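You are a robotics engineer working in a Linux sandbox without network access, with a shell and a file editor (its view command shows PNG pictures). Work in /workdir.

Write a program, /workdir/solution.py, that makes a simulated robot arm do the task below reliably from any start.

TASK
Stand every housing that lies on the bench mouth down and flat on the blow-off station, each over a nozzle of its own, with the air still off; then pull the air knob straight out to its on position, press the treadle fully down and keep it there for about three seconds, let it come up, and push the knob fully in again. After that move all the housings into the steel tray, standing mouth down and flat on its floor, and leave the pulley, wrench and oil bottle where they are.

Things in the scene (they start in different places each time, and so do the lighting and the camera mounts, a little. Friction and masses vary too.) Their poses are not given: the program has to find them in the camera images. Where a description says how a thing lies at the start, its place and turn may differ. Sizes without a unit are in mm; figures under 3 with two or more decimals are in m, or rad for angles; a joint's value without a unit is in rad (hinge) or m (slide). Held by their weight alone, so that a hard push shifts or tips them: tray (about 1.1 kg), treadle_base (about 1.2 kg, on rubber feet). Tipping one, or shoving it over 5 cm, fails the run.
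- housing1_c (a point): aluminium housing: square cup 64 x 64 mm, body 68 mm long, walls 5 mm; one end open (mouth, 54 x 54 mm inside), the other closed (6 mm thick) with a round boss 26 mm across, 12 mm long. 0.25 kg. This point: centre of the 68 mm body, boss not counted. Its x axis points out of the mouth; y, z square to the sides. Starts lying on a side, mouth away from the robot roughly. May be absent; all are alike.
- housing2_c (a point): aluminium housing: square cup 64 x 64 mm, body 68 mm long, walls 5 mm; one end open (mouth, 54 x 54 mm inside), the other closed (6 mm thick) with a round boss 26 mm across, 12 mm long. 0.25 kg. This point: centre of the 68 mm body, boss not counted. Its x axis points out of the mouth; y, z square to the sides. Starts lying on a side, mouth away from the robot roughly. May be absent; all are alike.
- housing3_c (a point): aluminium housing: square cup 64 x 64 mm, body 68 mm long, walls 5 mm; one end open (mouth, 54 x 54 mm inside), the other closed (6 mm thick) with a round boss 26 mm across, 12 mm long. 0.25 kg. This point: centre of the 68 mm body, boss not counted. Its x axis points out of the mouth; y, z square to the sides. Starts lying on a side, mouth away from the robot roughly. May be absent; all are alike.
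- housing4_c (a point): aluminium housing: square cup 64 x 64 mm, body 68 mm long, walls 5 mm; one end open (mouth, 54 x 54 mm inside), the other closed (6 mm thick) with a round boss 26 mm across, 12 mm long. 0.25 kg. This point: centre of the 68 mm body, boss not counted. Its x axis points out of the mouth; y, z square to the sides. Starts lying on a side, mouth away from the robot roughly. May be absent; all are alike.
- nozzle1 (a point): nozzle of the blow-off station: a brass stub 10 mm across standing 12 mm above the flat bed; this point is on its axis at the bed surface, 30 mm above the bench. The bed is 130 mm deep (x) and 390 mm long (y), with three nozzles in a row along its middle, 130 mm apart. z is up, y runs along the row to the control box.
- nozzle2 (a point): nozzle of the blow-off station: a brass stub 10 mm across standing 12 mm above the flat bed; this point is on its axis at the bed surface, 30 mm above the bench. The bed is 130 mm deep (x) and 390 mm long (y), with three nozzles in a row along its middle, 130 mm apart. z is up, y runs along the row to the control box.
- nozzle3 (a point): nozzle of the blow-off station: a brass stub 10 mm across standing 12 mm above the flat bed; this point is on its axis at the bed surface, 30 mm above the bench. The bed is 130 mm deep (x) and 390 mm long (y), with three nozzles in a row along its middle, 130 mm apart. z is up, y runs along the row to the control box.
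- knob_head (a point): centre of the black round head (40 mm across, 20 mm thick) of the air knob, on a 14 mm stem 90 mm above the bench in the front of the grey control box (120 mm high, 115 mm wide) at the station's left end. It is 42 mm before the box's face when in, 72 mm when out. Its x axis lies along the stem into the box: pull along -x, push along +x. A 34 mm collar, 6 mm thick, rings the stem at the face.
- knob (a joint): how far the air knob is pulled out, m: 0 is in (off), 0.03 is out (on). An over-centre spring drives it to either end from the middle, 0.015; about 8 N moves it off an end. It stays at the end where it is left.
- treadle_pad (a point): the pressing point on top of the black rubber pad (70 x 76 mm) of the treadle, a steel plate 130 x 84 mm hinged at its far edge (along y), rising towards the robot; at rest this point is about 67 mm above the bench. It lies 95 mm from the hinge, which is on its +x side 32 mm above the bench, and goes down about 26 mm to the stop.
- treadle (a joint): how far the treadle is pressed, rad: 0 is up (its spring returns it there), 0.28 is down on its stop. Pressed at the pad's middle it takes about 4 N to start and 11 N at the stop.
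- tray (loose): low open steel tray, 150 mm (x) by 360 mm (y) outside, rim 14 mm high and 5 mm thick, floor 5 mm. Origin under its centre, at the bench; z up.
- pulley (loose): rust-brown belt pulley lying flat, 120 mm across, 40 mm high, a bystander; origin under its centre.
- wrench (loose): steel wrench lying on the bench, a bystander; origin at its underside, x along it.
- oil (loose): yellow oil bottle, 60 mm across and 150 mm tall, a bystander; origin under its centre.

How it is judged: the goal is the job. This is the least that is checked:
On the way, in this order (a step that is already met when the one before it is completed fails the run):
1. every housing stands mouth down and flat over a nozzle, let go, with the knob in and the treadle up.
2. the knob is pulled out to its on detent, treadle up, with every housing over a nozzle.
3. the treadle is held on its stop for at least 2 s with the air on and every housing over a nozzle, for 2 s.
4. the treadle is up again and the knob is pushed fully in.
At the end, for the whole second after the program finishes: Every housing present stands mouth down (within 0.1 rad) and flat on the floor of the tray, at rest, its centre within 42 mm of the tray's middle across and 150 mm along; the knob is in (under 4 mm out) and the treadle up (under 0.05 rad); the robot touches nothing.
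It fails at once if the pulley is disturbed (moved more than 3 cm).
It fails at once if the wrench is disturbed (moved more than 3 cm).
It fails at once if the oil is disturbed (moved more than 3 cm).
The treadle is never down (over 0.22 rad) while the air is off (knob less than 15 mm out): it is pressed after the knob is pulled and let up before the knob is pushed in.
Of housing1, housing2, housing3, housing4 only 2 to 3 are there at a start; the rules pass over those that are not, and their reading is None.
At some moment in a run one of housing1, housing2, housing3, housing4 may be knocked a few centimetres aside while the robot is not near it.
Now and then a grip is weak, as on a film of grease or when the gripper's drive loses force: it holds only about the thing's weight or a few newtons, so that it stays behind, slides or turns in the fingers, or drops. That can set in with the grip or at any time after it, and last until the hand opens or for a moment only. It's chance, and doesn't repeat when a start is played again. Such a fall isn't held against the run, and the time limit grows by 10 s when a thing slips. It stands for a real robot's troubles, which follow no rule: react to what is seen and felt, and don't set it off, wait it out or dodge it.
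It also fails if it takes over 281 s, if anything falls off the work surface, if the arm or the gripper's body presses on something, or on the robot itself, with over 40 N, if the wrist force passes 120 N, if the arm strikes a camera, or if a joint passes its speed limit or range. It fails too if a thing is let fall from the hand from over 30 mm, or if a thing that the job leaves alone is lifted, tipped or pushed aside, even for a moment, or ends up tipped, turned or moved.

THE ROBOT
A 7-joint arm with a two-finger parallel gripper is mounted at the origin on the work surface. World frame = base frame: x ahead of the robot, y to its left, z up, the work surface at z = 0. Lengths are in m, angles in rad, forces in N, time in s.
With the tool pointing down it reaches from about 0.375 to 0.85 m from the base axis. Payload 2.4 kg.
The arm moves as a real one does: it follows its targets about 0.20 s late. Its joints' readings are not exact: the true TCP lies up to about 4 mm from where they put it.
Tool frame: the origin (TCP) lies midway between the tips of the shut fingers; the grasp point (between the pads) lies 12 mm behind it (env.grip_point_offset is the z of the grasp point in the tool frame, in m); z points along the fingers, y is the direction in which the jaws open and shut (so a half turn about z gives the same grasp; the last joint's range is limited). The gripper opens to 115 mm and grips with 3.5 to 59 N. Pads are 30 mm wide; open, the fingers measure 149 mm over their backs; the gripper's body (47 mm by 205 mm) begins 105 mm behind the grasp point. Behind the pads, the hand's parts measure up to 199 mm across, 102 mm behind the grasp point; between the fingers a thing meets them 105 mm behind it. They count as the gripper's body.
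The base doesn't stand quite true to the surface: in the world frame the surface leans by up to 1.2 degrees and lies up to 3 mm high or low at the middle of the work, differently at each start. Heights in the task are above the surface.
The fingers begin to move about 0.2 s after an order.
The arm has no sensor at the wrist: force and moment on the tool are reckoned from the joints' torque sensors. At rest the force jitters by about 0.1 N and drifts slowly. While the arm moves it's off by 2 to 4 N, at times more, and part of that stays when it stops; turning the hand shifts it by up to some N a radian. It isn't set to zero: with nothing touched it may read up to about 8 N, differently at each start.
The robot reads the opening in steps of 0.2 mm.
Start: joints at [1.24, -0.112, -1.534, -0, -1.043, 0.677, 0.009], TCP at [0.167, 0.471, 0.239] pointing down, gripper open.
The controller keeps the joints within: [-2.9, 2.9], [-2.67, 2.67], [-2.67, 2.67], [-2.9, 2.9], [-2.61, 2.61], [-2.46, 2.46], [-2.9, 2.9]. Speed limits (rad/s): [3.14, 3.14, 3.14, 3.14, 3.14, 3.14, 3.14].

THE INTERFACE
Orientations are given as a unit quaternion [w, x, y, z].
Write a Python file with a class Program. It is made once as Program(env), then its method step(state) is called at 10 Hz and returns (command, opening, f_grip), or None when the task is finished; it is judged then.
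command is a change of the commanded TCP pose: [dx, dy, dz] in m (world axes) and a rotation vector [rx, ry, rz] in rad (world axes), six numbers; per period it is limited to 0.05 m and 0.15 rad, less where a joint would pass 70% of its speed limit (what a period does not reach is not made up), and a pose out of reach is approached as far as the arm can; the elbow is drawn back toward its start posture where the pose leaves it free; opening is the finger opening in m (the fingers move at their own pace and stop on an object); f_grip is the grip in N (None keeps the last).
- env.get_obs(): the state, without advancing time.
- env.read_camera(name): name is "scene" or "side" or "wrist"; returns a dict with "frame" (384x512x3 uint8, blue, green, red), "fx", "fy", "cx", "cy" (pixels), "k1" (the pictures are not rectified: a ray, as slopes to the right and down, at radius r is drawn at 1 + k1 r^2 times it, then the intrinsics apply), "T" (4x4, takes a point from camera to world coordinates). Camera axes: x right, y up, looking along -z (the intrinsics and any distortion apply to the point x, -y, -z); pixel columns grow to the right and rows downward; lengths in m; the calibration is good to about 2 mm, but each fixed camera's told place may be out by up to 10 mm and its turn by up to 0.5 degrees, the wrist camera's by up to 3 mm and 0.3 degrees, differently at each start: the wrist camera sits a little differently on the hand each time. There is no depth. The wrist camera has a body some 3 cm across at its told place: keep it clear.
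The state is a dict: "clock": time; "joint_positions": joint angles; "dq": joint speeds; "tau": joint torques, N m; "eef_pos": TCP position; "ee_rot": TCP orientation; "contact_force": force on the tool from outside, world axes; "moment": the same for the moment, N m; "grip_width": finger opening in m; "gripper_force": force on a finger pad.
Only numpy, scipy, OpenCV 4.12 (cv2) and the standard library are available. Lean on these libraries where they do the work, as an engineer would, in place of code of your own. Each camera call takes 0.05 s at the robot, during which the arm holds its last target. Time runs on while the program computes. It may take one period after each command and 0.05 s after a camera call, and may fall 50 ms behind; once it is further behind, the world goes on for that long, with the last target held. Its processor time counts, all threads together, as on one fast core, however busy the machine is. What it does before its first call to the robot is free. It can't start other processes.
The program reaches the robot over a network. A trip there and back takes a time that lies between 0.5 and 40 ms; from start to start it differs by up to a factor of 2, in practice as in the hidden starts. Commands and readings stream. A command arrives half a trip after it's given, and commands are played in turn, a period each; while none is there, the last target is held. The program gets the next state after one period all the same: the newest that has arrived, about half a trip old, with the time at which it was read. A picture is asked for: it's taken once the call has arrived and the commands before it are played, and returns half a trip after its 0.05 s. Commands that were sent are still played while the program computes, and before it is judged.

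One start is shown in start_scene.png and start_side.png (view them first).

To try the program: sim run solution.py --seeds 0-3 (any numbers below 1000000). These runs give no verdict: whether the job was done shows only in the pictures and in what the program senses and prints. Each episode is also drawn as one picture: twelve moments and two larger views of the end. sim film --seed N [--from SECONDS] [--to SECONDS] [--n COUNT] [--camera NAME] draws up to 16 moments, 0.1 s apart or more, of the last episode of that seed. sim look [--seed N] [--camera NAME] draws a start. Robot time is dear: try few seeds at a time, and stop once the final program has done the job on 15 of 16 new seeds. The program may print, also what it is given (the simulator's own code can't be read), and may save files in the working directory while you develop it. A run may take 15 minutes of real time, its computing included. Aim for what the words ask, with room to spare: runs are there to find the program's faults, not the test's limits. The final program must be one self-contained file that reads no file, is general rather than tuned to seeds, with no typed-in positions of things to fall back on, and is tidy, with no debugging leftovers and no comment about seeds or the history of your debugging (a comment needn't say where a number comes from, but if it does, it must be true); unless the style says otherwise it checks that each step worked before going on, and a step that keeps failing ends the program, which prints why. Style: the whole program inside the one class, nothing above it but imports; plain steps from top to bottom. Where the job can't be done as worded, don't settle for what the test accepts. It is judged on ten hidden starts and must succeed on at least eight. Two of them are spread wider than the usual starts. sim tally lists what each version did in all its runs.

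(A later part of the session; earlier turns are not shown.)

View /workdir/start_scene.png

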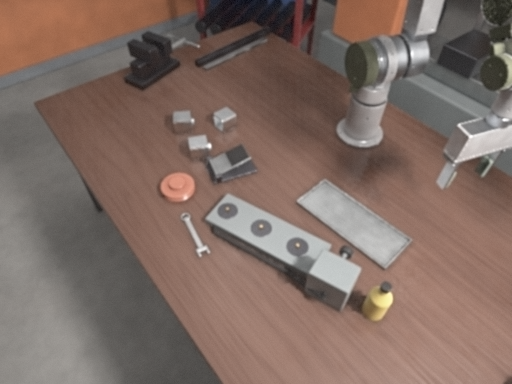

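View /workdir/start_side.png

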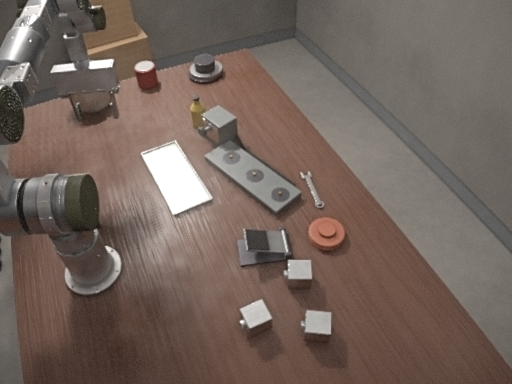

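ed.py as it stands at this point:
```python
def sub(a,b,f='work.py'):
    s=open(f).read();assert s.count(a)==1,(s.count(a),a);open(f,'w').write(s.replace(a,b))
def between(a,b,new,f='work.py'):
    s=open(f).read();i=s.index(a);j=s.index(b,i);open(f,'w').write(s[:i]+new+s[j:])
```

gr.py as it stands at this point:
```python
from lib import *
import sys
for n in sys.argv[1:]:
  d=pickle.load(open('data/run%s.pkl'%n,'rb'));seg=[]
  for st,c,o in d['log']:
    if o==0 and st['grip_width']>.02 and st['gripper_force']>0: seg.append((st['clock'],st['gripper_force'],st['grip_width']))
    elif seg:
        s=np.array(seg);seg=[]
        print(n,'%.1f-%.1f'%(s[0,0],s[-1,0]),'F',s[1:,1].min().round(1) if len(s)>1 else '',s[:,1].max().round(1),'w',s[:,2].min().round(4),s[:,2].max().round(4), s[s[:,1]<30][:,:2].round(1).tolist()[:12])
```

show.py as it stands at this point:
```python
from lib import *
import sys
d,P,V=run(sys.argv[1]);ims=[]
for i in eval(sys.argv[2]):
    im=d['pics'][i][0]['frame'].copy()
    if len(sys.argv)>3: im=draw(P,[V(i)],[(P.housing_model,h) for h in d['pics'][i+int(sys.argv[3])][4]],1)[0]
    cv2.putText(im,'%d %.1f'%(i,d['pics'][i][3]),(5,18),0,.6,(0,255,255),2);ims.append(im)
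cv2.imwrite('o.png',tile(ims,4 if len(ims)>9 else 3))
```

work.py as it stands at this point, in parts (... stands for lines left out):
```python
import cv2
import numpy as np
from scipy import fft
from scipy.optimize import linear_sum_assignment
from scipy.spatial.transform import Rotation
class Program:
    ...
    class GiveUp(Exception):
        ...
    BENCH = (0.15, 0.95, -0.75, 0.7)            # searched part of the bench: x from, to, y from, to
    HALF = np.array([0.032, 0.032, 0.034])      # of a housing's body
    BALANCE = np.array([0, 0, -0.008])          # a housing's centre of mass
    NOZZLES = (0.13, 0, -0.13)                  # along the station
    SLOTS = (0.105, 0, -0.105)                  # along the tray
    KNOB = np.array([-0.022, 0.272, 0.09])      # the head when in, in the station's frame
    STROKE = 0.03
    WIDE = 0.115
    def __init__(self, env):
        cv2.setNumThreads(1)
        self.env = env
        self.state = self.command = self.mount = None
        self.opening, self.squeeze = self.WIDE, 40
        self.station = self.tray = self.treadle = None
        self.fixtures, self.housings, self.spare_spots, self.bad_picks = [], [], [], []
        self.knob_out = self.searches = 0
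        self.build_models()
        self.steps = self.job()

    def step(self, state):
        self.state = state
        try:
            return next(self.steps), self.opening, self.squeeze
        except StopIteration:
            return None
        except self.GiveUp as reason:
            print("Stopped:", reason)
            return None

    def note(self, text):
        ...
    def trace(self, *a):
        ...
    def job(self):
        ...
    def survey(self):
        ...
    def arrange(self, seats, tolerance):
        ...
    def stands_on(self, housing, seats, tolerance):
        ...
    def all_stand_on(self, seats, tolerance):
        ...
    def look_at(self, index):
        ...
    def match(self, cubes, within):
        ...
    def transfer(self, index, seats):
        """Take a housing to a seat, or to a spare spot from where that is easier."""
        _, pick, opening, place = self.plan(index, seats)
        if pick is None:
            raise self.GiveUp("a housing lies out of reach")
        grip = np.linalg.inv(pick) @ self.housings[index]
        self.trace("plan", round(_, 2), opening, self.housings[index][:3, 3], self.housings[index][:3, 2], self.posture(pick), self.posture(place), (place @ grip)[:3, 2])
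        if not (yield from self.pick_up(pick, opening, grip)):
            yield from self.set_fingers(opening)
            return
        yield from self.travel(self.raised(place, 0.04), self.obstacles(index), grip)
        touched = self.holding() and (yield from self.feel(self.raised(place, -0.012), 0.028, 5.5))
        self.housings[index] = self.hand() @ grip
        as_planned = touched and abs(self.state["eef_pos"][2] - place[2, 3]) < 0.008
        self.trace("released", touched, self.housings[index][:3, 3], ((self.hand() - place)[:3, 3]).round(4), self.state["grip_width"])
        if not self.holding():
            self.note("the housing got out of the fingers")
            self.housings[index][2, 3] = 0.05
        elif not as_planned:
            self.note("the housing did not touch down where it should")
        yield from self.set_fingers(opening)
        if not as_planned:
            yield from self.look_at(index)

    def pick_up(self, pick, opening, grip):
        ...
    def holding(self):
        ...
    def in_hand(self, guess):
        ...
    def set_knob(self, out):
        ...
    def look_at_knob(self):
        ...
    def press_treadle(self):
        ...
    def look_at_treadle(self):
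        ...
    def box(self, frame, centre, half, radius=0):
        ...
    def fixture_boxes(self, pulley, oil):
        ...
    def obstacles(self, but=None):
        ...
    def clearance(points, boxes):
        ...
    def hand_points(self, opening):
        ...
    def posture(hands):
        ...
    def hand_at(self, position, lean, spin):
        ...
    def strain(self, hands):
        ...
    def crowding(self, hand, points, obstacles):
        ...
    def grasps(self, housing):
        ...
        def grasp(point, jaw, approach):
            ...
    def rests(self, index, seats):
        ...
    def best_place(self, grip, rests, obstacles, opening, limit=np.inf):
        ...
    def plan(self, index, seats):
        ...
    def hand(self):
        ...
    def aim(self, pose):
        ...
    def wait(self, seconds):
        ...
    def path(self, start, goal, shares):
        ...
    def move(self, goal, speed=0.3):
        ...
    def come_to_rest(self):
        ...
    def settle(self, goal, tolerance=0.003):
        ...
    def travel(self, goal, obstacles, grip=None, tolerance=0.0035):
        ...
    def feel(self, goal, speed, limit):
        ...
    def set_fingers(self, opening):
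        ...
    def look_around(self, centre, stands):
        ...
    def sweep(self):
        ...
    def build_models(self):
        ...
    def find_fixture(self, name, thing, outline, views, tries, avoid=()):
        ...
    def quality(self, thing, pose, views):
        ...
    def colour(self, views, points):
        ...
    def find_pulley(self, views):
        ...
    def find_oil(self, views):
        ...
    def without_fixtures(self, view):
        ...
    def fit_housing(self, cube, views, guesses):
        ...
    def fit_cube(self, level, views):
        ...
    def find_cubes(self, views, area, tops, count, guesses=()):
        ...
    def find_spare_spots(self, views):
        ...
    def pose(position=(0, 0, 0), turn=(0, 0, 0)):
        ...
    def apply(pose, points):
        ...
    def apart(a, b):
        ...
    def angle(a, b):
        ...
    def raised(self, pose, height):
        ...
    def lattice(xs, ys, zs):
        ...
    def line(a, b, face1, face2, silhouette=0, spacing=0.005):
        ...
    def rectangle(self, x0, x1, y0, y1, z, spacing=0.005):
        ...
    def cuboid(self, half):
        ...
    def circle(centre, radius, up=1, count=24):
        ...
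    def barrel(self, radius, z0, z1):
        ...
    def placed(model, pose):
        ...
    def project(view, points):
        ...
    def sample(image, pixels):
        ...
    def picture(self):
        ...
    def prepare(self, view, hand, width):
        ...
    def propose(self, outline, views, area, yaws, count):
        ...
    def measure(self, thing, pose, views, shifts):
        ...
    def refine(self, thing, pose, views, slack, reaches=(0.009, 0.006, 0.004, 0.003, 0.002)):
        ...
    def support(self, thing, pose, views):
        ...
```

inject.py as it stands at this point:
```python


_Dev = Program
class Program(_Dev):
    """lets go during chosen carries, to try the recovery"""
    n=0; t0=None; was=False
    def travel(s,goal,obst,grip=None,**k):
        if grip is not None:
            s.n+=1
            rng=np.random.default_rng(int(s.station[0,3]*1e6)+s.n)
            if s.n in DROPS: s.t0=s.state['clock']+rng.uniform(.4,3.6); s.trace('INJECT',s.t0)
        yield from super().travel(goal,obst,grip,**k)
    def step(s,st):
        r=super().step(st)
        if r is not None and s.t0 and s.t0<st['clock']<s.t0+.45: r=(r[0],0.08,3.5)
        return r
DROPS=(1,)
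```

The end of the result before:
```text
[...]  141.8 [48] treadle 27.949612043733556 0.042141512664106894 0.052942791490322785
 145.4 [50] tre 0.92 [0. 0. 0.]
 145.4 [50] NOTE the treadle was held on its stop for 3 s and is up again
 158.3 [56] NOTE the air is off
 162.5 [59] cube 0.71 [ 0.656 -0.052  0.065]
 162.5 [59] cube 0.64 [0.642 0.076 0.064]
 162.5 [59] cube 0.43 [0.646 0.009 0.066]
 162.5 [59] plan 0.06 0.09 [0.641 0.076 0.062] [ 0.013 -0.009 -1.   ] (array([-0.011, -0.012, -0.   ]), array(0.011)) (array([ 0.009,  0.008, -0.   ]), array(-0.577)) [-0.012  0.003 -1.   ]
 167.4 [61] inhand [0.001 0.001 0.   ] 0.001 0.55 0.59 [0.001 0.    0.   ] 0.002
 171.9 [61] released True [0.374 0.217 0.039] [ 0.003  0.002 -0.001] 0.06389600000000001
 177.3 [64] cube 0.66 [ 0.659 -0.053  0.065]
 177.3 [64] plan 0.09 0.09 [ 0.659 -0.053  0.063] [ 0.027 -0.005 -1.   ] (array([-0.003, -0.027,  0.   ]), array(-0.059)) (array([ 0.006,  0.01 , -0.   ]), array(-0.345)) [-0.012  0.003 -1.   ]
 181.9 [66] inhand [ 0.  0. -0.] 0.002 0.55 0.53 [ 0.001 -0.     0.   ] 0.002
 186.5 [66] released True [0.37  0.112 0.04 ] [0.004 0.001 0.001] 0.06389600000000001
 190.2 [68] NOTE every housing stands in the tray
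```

```bash
cd /workdir; python3 - <<'E'
from ed import *
sub("        self.state = state\n","        self.state = state\n        self.trail = self.trail[-7:] + [state[\"eef_pos\"]]\n")
sub("self.spare_spots, self.bad_picks = [], [], [], []","self.spare_spots, self.bad_picks, self.trail = [], [], [], [], []")
sub("            self.housings[index][2, 3] = 0.05\n","            self.housings[index][:3, 3] = *self.trail[0][:2], 0.05      # the fingers take a while to notice\n")
E
python3 - <<'E'
s=open('/workdir/inject.py').read()
s=s.replace("if s.n in DROPS: s.t0=s.state['clock']+rng.uniform(.4,3.6); s.trace('INJECT',s.t0)","""key=goal[0,3]<.5 and goal[1,3]>0
            if key not in s.done and goal[1,3]>-.12: s.done.add(key); s.goal=goal; s.d=rng.uniform(.05,.17)""")
s=s.replace("was=False","done=set(); goal=None")
s=s.replace("        r=super().step(st)\n","        r=super().step(st)\n        if s.goal is not None and s.apart(s.goal,s.hand())<s.d: s.t0=st['clock']-.01; s.goal=None; s.trace('INJECT')\n")
open('/workdir/inject.py','w').write(s)
E
mv data/run* old/; cat work.py hooks.py inject.py > dev_drop.py; sim run dev_drop.py --seeds 9-12;  grep -hv " hyp \| cube 0.[0-2]\| cube 0 \|knob\|check\|inhand\| tre" data/run*.txt | cut -c1-230
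```

```text
seed 9: ran (209.97 s, 6.92 s of it while the program computed)
  peaks (forces smoothed over 0.04 s; joint_speed as a share of its limit): {'wrist_N': 34.71, 'joint_speed': 0.49}
  printed:
       8.8 s  found 3 housings
      24.2 s  the housing got out of the fingers
     103.5 s  every housing stands over a nozzle
     113.9 s  the air is on
     129.0 s  the treadle was held on its stop for 3 s and is up again
     141.9 s  the air is off
     153.3 s  the housing got out of the fingers
     208.5 s  every housing stands in the tray
    log 5581
seed 10: ran (162.47 s, 5.03 s of it while the program computed)
  peaks (forces smoothed over 0.04 s; joint_speed as a share of its limit): {'wrist_N': 36.3, 'joint_speed': 0.52}
  printed:
       8.6 s  found 2 housings
      24.7 s  the housing got out of the fingers
      69.9 s  every housing stands over a nozzle
      80.4 s  the air is on
      95.7 s  the treadle was held on its stop for 3 s and is up again
     109.0 s  the air is off
     121.2 s  the housing got out of the fingers
     161.0 s  every housing stands in the tray
    log 4794
seed 11: ran (224.44 s, 6.03 s of it while the program computed)
  peaks (forces smoothed over 0.04 s; joint_speed as a share of its limit): {'wrist_N': 36.66, 'joint_speed': 0.46}
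  printed:
       8.2 s  found 3 housings
      24.8 s  the housing got out of the fingers
      65.6 s  the housing slips; putting it back
     115.5 s  every housing stands over a nozzle
     126.2 s  the air is on
     141.4 s  the treadle was held on its stop for 3 s and is up again
     154.6 s  the air is off
     166.8 s  the housing got out of the fingers
     223.0 s  every housing stands in the tray
    log 8522
seed 12: ran (247.52 s, 8.68 s of it while the program computed)
  peaks (forces smoothed over 0.04 s; joint_speed as a share of its limit): {'wrist_N': 35.63, 'joint_speed': 0.49}
  printed:
       8.8 s  found 3 housings
      23.6 s  the housing got out of the fingers
      59.1 s  the housing slips; putting it back
     109.1 s  every housing stands over a nozzle
     119.5 s  the air is on
     134.9 s  the treadle was held on its stop for 3 s and is up again
     148.0 s  the air is off
     159.9 s  the housing got out of the fingers
     165.6 s  a housing is not where it was; searching the bench
     185.8 s  the housing slips; putting it back
     246.1 s  every housing stands in the tray
    log 8941
seed 9 drawn, picture: /workdir/pics/film_40_9.png
seed 10 drawn, picture: /workdir/pics/film_40_10.png
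seed 11 drawn, picture: /workdir/pics/film_40_11.png
seed 12 drawn, picture: /workdir/pics/film_40_12.png
4 run
   6.6 [5] cube 0.75 [ 0.499 -0.299  0.03 ]
   6.6 [5] cube 0.6 [ 0.544 -0.453  0.028]
   8.6 [5] NOTE found 2 housings
  13.4 [8] cube 0.73 [ 0.548 -0.449  0.029]
  13.4 [8] cube 0.69 [ 0.499 -0.291  0.033]
  13.4 [8] plan 1.97 0.09 [ 0.548 -0.449  0.029] [ 0.981  0.194 -0.009] (array([ 0.406, -0.317, -0.   ]), array(0.881)) (array([ 1.054,  0.015, -0.   ]), array(-1.559)) [-0.003  0.007 -1.   ]
  23.7 [10] INJECT
  24.7 [10] released False [ 0.634 -0.027  0.116] [-0.001 -0.01   0.053] 0.052323
  24.7 [10] NOTE the housing got out of the fingers
  33.8 [13] cube 0.73 [ 0.656 -0.078  0.064]
  38.0 [16] cube 0.71 [ 0.656 -0.078  0.063]
  38.0 [16] plan 0.04 0.09 [ 0.656 -0.078  0.061] [-0.     0.008 -1.   ] (array([ 0.008,  0.001, -0.   ]), array(-0.236)) (array([ 0.007,  0.003, -0.   ]), array(0.16)) [-0.003  0.007 -1.   ]
  46.2 [18] released True [ 0.636 -0.016  0.062] [ 0.001 -0.    -0.001] 0.06389600000000001
  52.0 [21] cube 0.66 [ 0.542 -0.304  0.031]
  52.0 [21] plan 1.64 0.09 [ 0.542 -0.304  0.03 ] [0.631 0.776 0.016] (array([ 0.789, -0.136,  0.   ]), array(-1.744)) (array([ 0.273, -0.734,  0.   ]), array(0.346)) [-0.003  0.007 -1.   ]
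  65.9 [23] released True [ 0.656 -0.148  0.062] [ 0.003 -0.003  0.001] 0.064059
  69.9 [25] NOTE every housing stands over a nozzle
  80.4 [29] NOTE the air is on
 109.0 [41] NOTE the air is off
 113.1 [44] cube 0.68 [ 0.636 -0.014  0.063]
 113.1 [44] cube 0.68 [ 0.652 -0.148  0.064]
 113.1 [44] cube 0.4 [ 0.648 -0.08   0.067]
 113.1 [44] plan 0.09 0.09 [ 0.636 -0.014  0.062] [ 0.004  0.015 -1.   ] (array([-0.008,  0.125, -0.   ]), array(0.176)) (array([0.089, 0.111, 0.   ]), array(-0.709)) [-0.011 -0.004 -1.   ]
 119.9 [46] INJECT
 121.2 [46] released True [0.402 0.317 0.082] [0.003 0.002 0.042] 0.015322
 121.2 [46] NOTE the housing got out of the fingers
 127.6 [49] cube 0.7 [0.361 0.307 0.045]
 127.6 [49] cube 0.34 [0.354 0.237 0.051]
 127.6 [49] cube 0.32 [0.354 0.24  0.046]
 133.0 [52] cube 0.73 [ 0.655 -0.147  0.063]
 133.0 [52] plan 0.12 0.09 [ 0.655 -0.147  0.062] [ 0.001 -0.002 -1.   ] (array([-0.044,  0.123, -0.   ]), array(0.329)) (array([-0.112,  0.078, -0.   ]), array(1.047)) [-0.011 -0.004 -1.   ]
 142.5 [54] released True [0.396 0.211 0.044] [0.001 0.    0.003] 0.06389600000000001
 148.2 [57] cube 0.7 [0.394 0.21  0.044]
 148.2 [57] cube 0.66 [0.361 0.305 0.046]
 148.2 [57] cube 0.3 [0.329 0.211 0.046]
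 148.2 [57] plan 0.14 0.09 [0.361 0.306 0.044] [-0.037 -0.005 -0.999] (array([-0.071,  0.126, -0.   ]), array(0.768)) (array([-0.096,  0.096,  0.   ]), array(0.867)) [-0.011 -0.004 -1.   ]
 156.4 [59] released True [0.399 0.316 0.044] [0.    0.    0.004] 0.064385
 161.0 [61] NOTE every housing stands in the tray
   6.6 [5] cube 0.75 [ 0.37  -0.334  0.037]
   6.6 [5] cube 0.67 [ 0.529 -0.322  0.034]
   6.6 [5] cube 0.65 [ 0.687 -0.217  0.029]
   8.8 [5] NOTE found 3 housings
  13.5 [8] cube 0.72 [ 0.372 -0.334  0.036]
  13.5 [8] cube 0.66 [ 0.529 -0.319  0.035]
  13.5 [8] plan 1.45 0.09 [ 0.529 -0.319  0.036] [ 0.981  0.192 -0.002] (array([ 0.518, -0.588, -0.   ]), array(0.742)) (array([ 0.778,  0.01 , -0.   ]), array(-1.577)) [-0.011 -0.011 -1.   ]
  23.2 [10] INJECT
  24.2 [10] released False [0.633 0.17  0.101] [-0.005 -0.016  0.04 ] 0.051345
  24.2 [10] NOTE the housing got out of the fingers
  32.3 [13] cube 0.62 [0.642 0.111 0.064]
  32.3 [13] cube 0.39 [0.636 0.041 0.065]
  36.8 [16] cube 0.62 [0.642 0.112 0.064]
  36.8 [16] cube 0.37 [0.641 0.042 0.067]
  36.8 [16] plan 0.01 0.09 [0.642 0.112 0.063] [-0.001 -0.016 -1.   ] (array([-0.015,  0.003, -0.   ]), array(-0.015)) (array([-0.007,  0.013,  0.   ]), array(0.012)) [-0.011 -0.011 -1.   ]
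  44.7 [18] released True [0.64  0.187 0.062] [0.002 0.001 0.001] 0.06389600000000001
  50.6 [21] cube 0.65 [ 0.687 -0.21   0.032]
  50.6 [21] plan 1.41 0.09 [ 0.686 -0.211  0.032] [0.795 0.606 0.004] (array([ 0.642, -0.459, -0.   ]), array(-2.193)) (array([ 0.149, -0.757,  0.   ]), array(0.205)) [-0.011 -0.011 -1.   ]
  65.1 [23] released True [0.68  0.059 0.064] [ 0.004 -0.003  0.002] 0.06389600000000001
  71.5 [26] cube 0.62 [ 0.318 -0.29   0.037]
  71.5 [26] plan 10.01 0.09 [ 0.317 -0.29   0.037] [ 0.833 -0.553 -0.012] (array([-0.008,  0.011,  0.   ]), array(0.157)) (array([-0., -0., -0.]), array(0.)) [ 0.796 -0.605  0.   ]
  78.8 [28] released True [ 0.414 -0.315  0.036] [ 0.    -0.     0.004] 0.06389600000000001
  84.4 [31] cube 0.59 [ 0.414 -0.317  0.036]
  84.4 [31] plan 2.0 0.09 [ 0.414 -0.318  0.037] [ 0.797 -0.604  0.02 ] (array([-0.004, -0.544, -0.   ]), array(0.007)) (array([ 0.498, -0.905,  0.   ]), array(-2.632)) [-0.011 -0.011 -1.   ]
  96.4 [33] released True [ 0.715 -0.062  0.06 ] [ 0.001  0.001 -0.003] 0.06389600000000001
 103.5 [35] NOTE every housing stands over a nozzle
 113.9 [39] NOTE the air is on
 141.9 [51] NOTE the air is off
 145.8 [54] cube 0.66 [0.681 0.056 0.065]
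 145.8 [54] cube 0.59 [0.639 0.185 0.062]
 145.8 [54] cube 0.42 [0.661 0.12  0.068]
 145.8 [54] plan 0.09 0.09 [0.639 0.185 0.061] [-0.075  0.002 -0.997] (array([ 0.023,  0.071, -0.   ]), array(0.018)) (array([ 0.013,  0.   , -0.   ]), array(-0.832)) [-0.009  0.01  -1.   ]
 152.3 [56] INJECT
 153.3 [56] released False [0.456 0.41  0.128] [ 0.    -0.     0.089] 0.051345
 153.3 [56] NOTE the housing got out of the fingers
 159.1 [59] cube 0.59 [0.468 0.441 0.038]
 163.6 [62] cube 0.63 [0.682 0.056 0.064]
 163.6 [62] cube 0.61 [ 0.715 -0.066  0.065]
 163.6 [62] cube 0.39 [ 0.707 -0.004  0.063]
 163.6 [62] plan 0.08 0.09 [0.682 0.056 0.062] [-0.001 -0.025 -1.   ] (array([-0.025,  0.003, -0.   ]), array(0.207)) (array([ 0.013,  0.002, -0.   ]), array(-0.7)) [-0.009  0.01  -1.   ]
 173.5 [64] released True [0.446 0.307 0.041] [0.001 0.    0.002] 0.06389600000000001
 179.7 [67] cube 0.63 [0.467 0.441 0.039]
 179.7 [67] cube 0.61 [0.448 0.306 0.039]
 179.7 [67] plan 0.1 0.09 [0.468 0.441 0.038] [-0.01  0.   -1.  ] (array([-0.048,  0.126, -0.   ]), array(0.435)) (array([-0.075,  0.097, -0.   ]), array(0.742)) [-0.009  0.01  -1.   ]
 188.2 [69] released True [0.456 0.411 0.038] [ 0.     0.    -0.002] 0.06389600000000001
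 194.6 [72] cube 0.65 [ 0.715 -0.065  0.064]
 194.6 [72] plan 0.19 0.09 [ 0.715 -0.065  0.063] [-0.013  0.004 -1.   ] (array([0.003, 0.013, 0.   ]), array(0.529)) (array([0.013, 0.004, 0.   ]), array(1.039)) [-0.009  0.01  -1.   ]
 204.2 [74] released True [0.435 0.202 0.04 ] [0.    0.    0.003] 0.06389600000000001
 208.5 [76] NOTE every housing stands in the tray
   6.7 [5] cube 0.75 [ 0.393 -0.319  0.031]
   6.7 [5] cube 0.7 [ 0.512 -0.314  0.029]
   6.7 [5] cube 0.57 [ 0.476 -0.428  0.029]
   8.2 [5] NOTE found 3 housings
  13.1 [8] cube 0.77 [ 0.516 -0.31   0.028]
  13.1 [8] cube 0.76 [ 0.476 -0.423  0.03 ]
  13.1 [8] cube 0.62 [ 0.396 -0.318  0.028]
  13.1 [8] plan 1.74 0.09 [ 0.475 -0.424  0.031] [ 0.978 -0.209  0.007] (array([ 0.283, -0.449,  0.   ]), array(0.513)) (array([ 1.025, -0.152, -0.   ]), array(-1.708)) [ 0.01  -0.009 -1.   ]
  23.8 [10] INJECT
  24.8 [10] released False [0.587 0.175 0.122] [ 0.    -0.001  0.062] 0.053301
  24.8 [10] NOTE the housing got out of the fingers
  33.9 [13] cube 0.75 [0.646 0.108 0.059]
  38.5 [16] cube 0.67 [0.648 0.108 0.058]
  38.5 [16] cube 0.33 [0.636 0.032 0.063]
  38.5 [16] plan 1.65 0.09 [0.647 0.109 0.058] [-0.286  0.958 -0.023] (array([0.628, 0.064, 0.   ]), array(-1.439)) (array([ 0.871, -0.25 , -0.   ]), array(1.304)) [ 0.01  -0.009 -1.   ]
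  51.3 [18] released True [0.586 0.179 0.061] [-0.     0.002  0.002] 0.064059
  60.4 [21] cube 0.76 [ 0.515 -0.311  0.029]
  60.4 [21] cube 0.76 [ 0.394 -0.32   0.029]
  60.4 [21] plan 2.03 0.09 [ 0.394 -0.32   0.028] [0.996 0.087 0.011] (array([ 0.366, -0.39 ,  0.   ]), array(0.775)) (array([1.034, 0.068, 0.   ]), array(-1.495)) [ 0.01  -0.009 -1.   ]
  65.6 [23] NOTE the housing slips; putting it back
  73.1 [26] cube 0.78 [ 0.515 -0.312  0.029]
  73.1 [26] cube 0.74 [ 0.393 -0.32   0.029]
  73.1 [26] plan 2.05 0.09 [ 0.392 -0.321  0.028] [0.995 0.095 0.013] (array([ 0.37 , -0.389,  0.   ]), array(0.787)) (array([ 1.034,  0.068, -0.   ]), array(-1.495)) [ 0.01  -0.009 -1.   ]
  86.9 [28] released True [0.607 0.05  0.062] [-0.001  0.001  0.001] 0.06389600000000001
  96.2 [31] cube 0.76 [ 0.516 -0.309  0.029]
  96.2 [31] plan 1.92 0.09 [ 0.516 -0.309  0.03 ] [ 0.983 -0.182  0.025] (array([ 0.206, -0.509,  0.   ]), array(0.353)) (array([ 1.039,  0.009, -0.   ]), array(-1.55)) [ 0.01  -0.009 -1.   ]
 108.2 [33] released True [ 0.629 -0.079  0.062] [-0.     0.001 -0.001] 0.064059
 115.5 [35] NOTE every housing stands over a nozzle
 126.2 [39] NOTE the air is on
 154.6 [51] NOTE the air is off
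 158.8 [54] cube 0.65 [0.59  0.177 0.06 ]
 158.8 [54] cube 0.63 [ 0.627 -0.084  0.063]
 158.8 [54] cube 0.63 [0.609 0.044 0.061]
 158.8 [54] plan 0.08 0.09 [0.609 0.044 0.059] [ 0.038 -0.025 -0.999] (array([-0.037,  0.095, -0.   ]), array(0.069)) (array([ 0.097,  0.096, -0.   ]), array(-0.795)) [-0.005 -0.001 -1.   ]
 165.8 [56] INJECT
 166.8 [56] released False [0.367 0.418 0.117] [0.001 0.    0.086] 0.053301
 166.8 [56] NOTE the housing got out of the fingers
 172.8 [59] cube 0.66 [0.349 0.486 0.029]
 172.8 [59] cube 0.39 [0.413 0.482 0.021]
 177.7 [62] cube 0.7 [ 0.63  -0.084  0.062]
 177.7 [62] plan 0.07 0.09 [ 0.63  -0.084  0.061] [ 0.021 -0.026 -0.999] (array([-0.023, -0.024, -0.   ]), array(0.049)) (array([ 0.003,  0.005, -0.   ]), array(-0.641)) [-0.005 -0.001 -1.   ]
 187.4 [64] released True [0.374 0.314 0.032] [0.002 0.001 0.   ] 0.06389600000000001
 193.7 [67] cube 0.6 [0.348 0.486 0.029]
 193.7 [67] plan 0.11 0.09 [0.348 0.485 0.029] [ 0.001  0.011 -1.   ] (array([-0.074,  0.094,  0.   ]), array(0.65)) (array([-0.089,  0.097,  0.   ]), array(0.78)) [-0.005 -0.001 -1.   ]
 202.4 [69] released True [0.368 0.419 0.03 ] [ 0.001  0.001 -0.002] 0.06389600000000001
 208.5 [72] cube 0.71 [0.589 0.174 0.059]
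 208.5 [72] cube 0.35 [0.594 0.242 0.06 ]
 208.5 [72] plan 0.14 0.09 [0.589 0.175 0.058] [ 0.024 -0.055 -0.998] (array([-0.021,  0.118, -0.   ]), array(-0.298)) (array([-0.117,  0.061,  0.   ]), array(1.129)) [-0.005 -0.001 -1.   ]
 218.7 [74] released True [0.38  0.209 0.032] [0.002 0.001 0.001] 0.064059
 223.0 [76] NOTE every housing stands in the tray
   6.6 [5] cube 0.68 [ 0.512 -0.321  0.032]
   6.6 [5] cube 0.66 [ 0.64  -0.275  0.034]
   6.6 [5] cube 0.66 [ 0.524 -0.488  0.039]
   8.8 [5] NOTE found 3 housings
  13.6 [8] cube 0.69 [ 0.526 -0.486  0.038]
  13.6 [8] plan 1.33 0.09 [ 0.527 -0.486  0.039] [ 0.745 -0.667  0.029] (array([ 0.011, -0.814, -0.   ]), array(0.017)) (array([ 0.768, -0.087, -0.   ]), array(-1.684)) [ 0.003 -0.012 -1.   ]
  22.6 [10] INJECT
  23.6 [10] released False [0.62  0.268 0.127] [ 0.001 -0.001  0.062] 0.052323
  23.6 [10] NOTE the housing got out of the fingers
  31.8 [13] cube 0.63 [0.648 0.214 0.068]
  31.8 [13] cube 0.3 [0.671 0.163 0.063]
  36.3 [16] cube 0.67 [0.648 0.215 0.067]
  36.3 [16] cube 0.32 [0.644 0.284 0.053]
  36.3 [16] plan 0.04 0.09 [0.648 0.215 0.066] [ 0.033 -0.017 -0.999] (array([-0.027, -0.026,  0.   ]), array(-0.182)) (array([-0.012,  0.002, -0.   ]), array(-0.101)) [ 0.003 -0.012 -1.   ]
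  44.4 [18] released True [0.621 0.27  0.065] [0.002 0.001 0.001] 0.06389600000000001
  51.3 [21] cube 0.65 [ 0.574 -0.312  0.038]
  51.3 [21] cube 0.64 [ 0.644 -0.273  0.038]
  51.3 [21] plan 1.43 0.09 [ 0.574 -0.312  0.038] [0.905 0.425 0.03 ] (array([ 0.646, -0.498, -0.   ]), array(-2.195)) (array([ 0.061, -0.782, -0.   ]), array(0.095)) [ 0.003 -0.012 -1.   ]
  59.1 [23] NOTE the housing slips; putting it back
  69.3 [26] cube 0.7 [ 0.575 -0.315  0.037]
  69.3 [26] cube 0.7 [ 0.643 -0.272  0.039]
  69.3 [26] plan 1.41 0.09 [ 0.574 -0.316  0.038] [0.903 0.429 0.017] (array([ 0.643, -0.48 ,  0.   ]), array(-2.189)) (array([ 0.061, -0.782, -0.   ]), array(0.095)) [ 0.003 -0.012 -1.   ]
  84.5 [28] released True [0.664 0.143 0.066] [ 0.005 -0.002 -0.001] 0.06389600000000001
  90.7 [31] cube 0.72 [ 0.643 -0.269  0.038]
  90.7 [31] plan 1.92 0.09 [ 0.643 -0.27   0.039] [0.957 0.288 0.025] (array([ 0.511, -0.629, -0.   ]), array(-2.449)) (array([ 0.204, -0.758, -0.   ]), array(0.28)) [ 0.003 -0.012 -1.   ]
 105.2 [33] released True [0.701 0.02  0.065] [ 0.003 -0.001 -0.003] 0.06389600000000001
 109.1 [35] NOTE every housing stands over a nozzle
 119.5 [39] NOTE the air is on
 148.0 [51] NOTE the air is off
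 152.2 [54] cube 0.73 [0.704 0.019 0.07 ]
 152.2 [54] cube 0.64 [0.664 0.142 0.068]
 152.2 [54] cube 0.61 [0.622 0.271 0.065]
 152.2 [54] plan 0.08 0.09 [0.664 0.143 0.067] [ 0.015 -0.012 -1.   ] (array([-0.015, -0.012, -0.   ]), array(0.081)) (array([ 0.007, -0.004, -0.   ]), array(-0.787)) [-0.003  0.007 -1.   ]
 158.9 [56] INJECT
 159.9 [56] released False [0.367 0.406 0.14 ] [0.001 0.    0.102] 0.052323
 159.9 [56] NOTE the housing got out of the fingers
 165.6 [59] NOTE a housing is not where it was; searching the bench
 172.9 [64] cube 0.74 [0.367 0.517 0.038]
 172.9 [64] cube 0.71 [0.707 0.016 0.069]
 172.9 [64] cube 0.61 [0.623 0.267 0.065]
 172.9 [64] cube 0.31 [0.567 0.267 0.051]
 179.6 [67] cube 0.61 [0.621 0.27  0.066]
 179.6 [67] plan 0.08 0.09 [0.621 0.27  0.064] [ 0.014 -0.006 -1.   ] (array([ 0.001,  0.12 , -0.   ]), array(-0.092)) (array([-0.086,  0.089,  0.   ]), array(0.786)) [-0.003  0.007 -1.   ]
 181.3 [67] settle [-0.    -0.001 -0.004] 0.003 [ 0.42  0.55 -1.04  0.   -0.79  0.87  0.1 ]
 181.8 [67] settle [0.    0.001 0.004] 0.003 [ 0.41  0.56 -1.05  0.   -0.79  0.87  0.1 ]
 182.3 [67] settle [-0.     0.001  0.004] 0.002 [ 0.41  0.56 -1.05  0.   -0.79  0.87  0.1 ]
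 183.9 [67] settle [-0.    -0.001 -0.004] 0.003 [ 0.42  0.59 -1.1   0.   -0.76  0.81  0.1 ]
 185.8 [69] NOTE the housing slips; putting it back
 192.4 [72] cube 0.62 [0.623 0.27  0.066]
 192.4 [72] plan 0.09 0.09 [0.624 0.27  0.064] [ 0.013 -0.005 -1.   ] (array([-0.01, -0.01, -0.  ]), array(-0.089)) (array([ 0.007, -0.004,  0.   ]), array(0.784)) [-0.003  0.007 -1.   ]
 194.1 [72] settle [-0.    -0.001 -0.003] 0.002 [ 0.42  0.41 -1.21 -0.01 -0.79  0.71  0.1 ]
 194.6 [72] settle [0.001 0.001 0.004] 0.003 [ 0.42  0.42 -1.22 -0.01 -0.79  0.71  0.1 ]
 195.1 [72] settle [0.    0.001 0.004] 0.003 [ 0.42  0.42 -1.22 -0.01 -0.79  0.71  0.1 ]
 196.7 [72] settle [-0.001 -0.001 -0.004] 0.003 [ 0.42  0.46 -1.27 -0.01 -0.76  0.64  0.1 ]
 203.7 [74] released True [0.366 0.406 0.035] [ 0.     0.001 -0.003] 0.06389600000000001
 209.9 [77] cube 0.72 [0.705 0.02  0.07 ]
 209.9 [77] plan 0.12 0.09 [0.705 0.02  0.069] [ 0.018 -0.003 -1.   ] (array([-0.003, -0.017,  0.   ]), array(0.271)) (array([ 0.007, -0.002,  0.   ]), array(0.939)) [-0.003  0.007 -1.   ]
 219.2 [79] released True [0.371 0.301 0.037] [ 0.     0.    -0.001] 0.06389600000000001
 225.4 [82] cube 0.72 [0.362 0.518 0.035]
 225.4 [82] cube 0.65 [0.366 0.405 0.036]
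 225.4 [82] plan 3.35 0.09 [0.362 0.518 0.035] [ 0.928 -0.353  0.117] (array([-1.04 , -0.119, -0.   ]), array(-1.235)) (array([-0.581,  0.285,  0.   ]), array(1.119)) [-0.003  0.007 -1.   ]
 240.8 [84] released True [0.376 0.195 0.034] [ 0.    -0.002 -0.003] 0.064059
 246.1 [86] NOTE every housing stands in the tray
```

```bash
cd /workdir; python3 gr.py 8941 8522 | cut -c1-150; grep -h -B1 "slips" data/run*.txt; python3 show.py 8941 "[21,22,67,68,56,57,58,79,82]"; cp o.png o2.png; python3 show.py 8522 "[21,22,13]"
```

View /workdir/o2.png

View /workdir/o.png

```text
8941 17.4-22.8 F 3.5 39.9 w 0.0639 0.0641 [[22.7, 3.5], [22.8, 3.5]]
8941 40.5-44.3 F 39.9 40.0 w 0.0639 0.0639 []
8941 58.3-60.2 F 10.4 39.8 w 0.0639 0.0639 [[58.6, 10.4], [58.6, 10.4], [58.8, 10.4], [58.8, 10.4], [59.0, 10.4], [59.0, 10.4], [59.2, 10.4], [59.3, 1
8941 76.0-84.4 F 39.9 39.9 w 0.0639 0.0639 []
8941 97.5-105.1 F 40.0 40.0 w 0.0639 0.0639 []
8941 114.3-116.0 F 40.0 40.0 w 0.0396 0.0396 []
8941 142.7-144.4 F 40.0 40.0 w 0.0396 0.0396 []
8941 156.2-159.1 F 3.5 40.0 w 0.0639 0.0641 [[159.0, 3.5], [159.1, 3.5]]
8941 184.9-186.6 F 27.7 39.9 w 0.0639 0.0639 [[185.2, 27.8], [185.3, 27.7], [185.4, 27.7], [185.5, 27.7], [185.6, 27.7], [185.7, 27.7], [185.8, 27.7],
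8941 197.7-203.6 F 39.9 40.0 w 0.0639 0.0639 []
8941 213.5-219.2 F 39.9 40.0 w 0.0639 0.0639 []
8941 232.1-240.7 F 39.8 39.8 w 0.0641 0.0641 []
8522 18.1-24.0 F 3.5 40.0 w 0.0639 0.0642 [[22.4, 15.3], [23.9, 3.5], [24.0, 3.5]]
8522 44.0-51.2 F 39.7 40.2 w 0.0641 0.0641 []
8522 64.7-66.7 F 8.4 40.4 w 0.0639 0.0641 [[65.0, 8.7], [65.1, 8.4], [65.2, 8.4], [65.3, 8.4], [65.4, 8.4], [65.5, 8.4], [65.6, 8.4], [65.8, 8.4], [65
8522 78.4-86.8 F 39.9 40.6 w 0.0639 0.0639 []
8522 100.1-108.1 F 39.7 40.1 w 0.0641 0.0641 []
8522 120.9-122.6 F 40.0 40.0 w 0.0396 0.0396 []
8522 149.2-150.9 F 40.0 40.0 w 0.0396 0.0396 []
8522 162.7-166.0 F 3.5 40.5 w 0.0639 0.0642 [[165.9, 3.5], [166.0, 3.5]]
8522 181.5-187.3 F 39.8 40.5 w 0.0639 0.0639 []
8522 198.2-202.3 F 39.8 40.4 w 0.0639 0.0639 []
8522 212.9-218.6 F 39.1 39.6 w 0.0641 0.0644 []
  65.6 [23] inhand [-0.    -0.001  0.   ] 0.001 0.74 0.36 [ 0.001 -0.    -0.001] 0.001
  65.6 [23] NOTE the housing slips; putting it back
--
  59.1 [23] inhand [-0.002  0.001  0.001] 0.002 0.75 0.22 [-0.001  0.     0.   ] 0.001
  59.1 [23] NOTE the housing slips; putting it back
--
 185.8 [69] inhand [0.001 0.    0.   ] 0.001 0.46 0.1 [-0.001  0.     0.   ] 0.0
 185.8 [69] NOTE the housing slips; putting it back
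```

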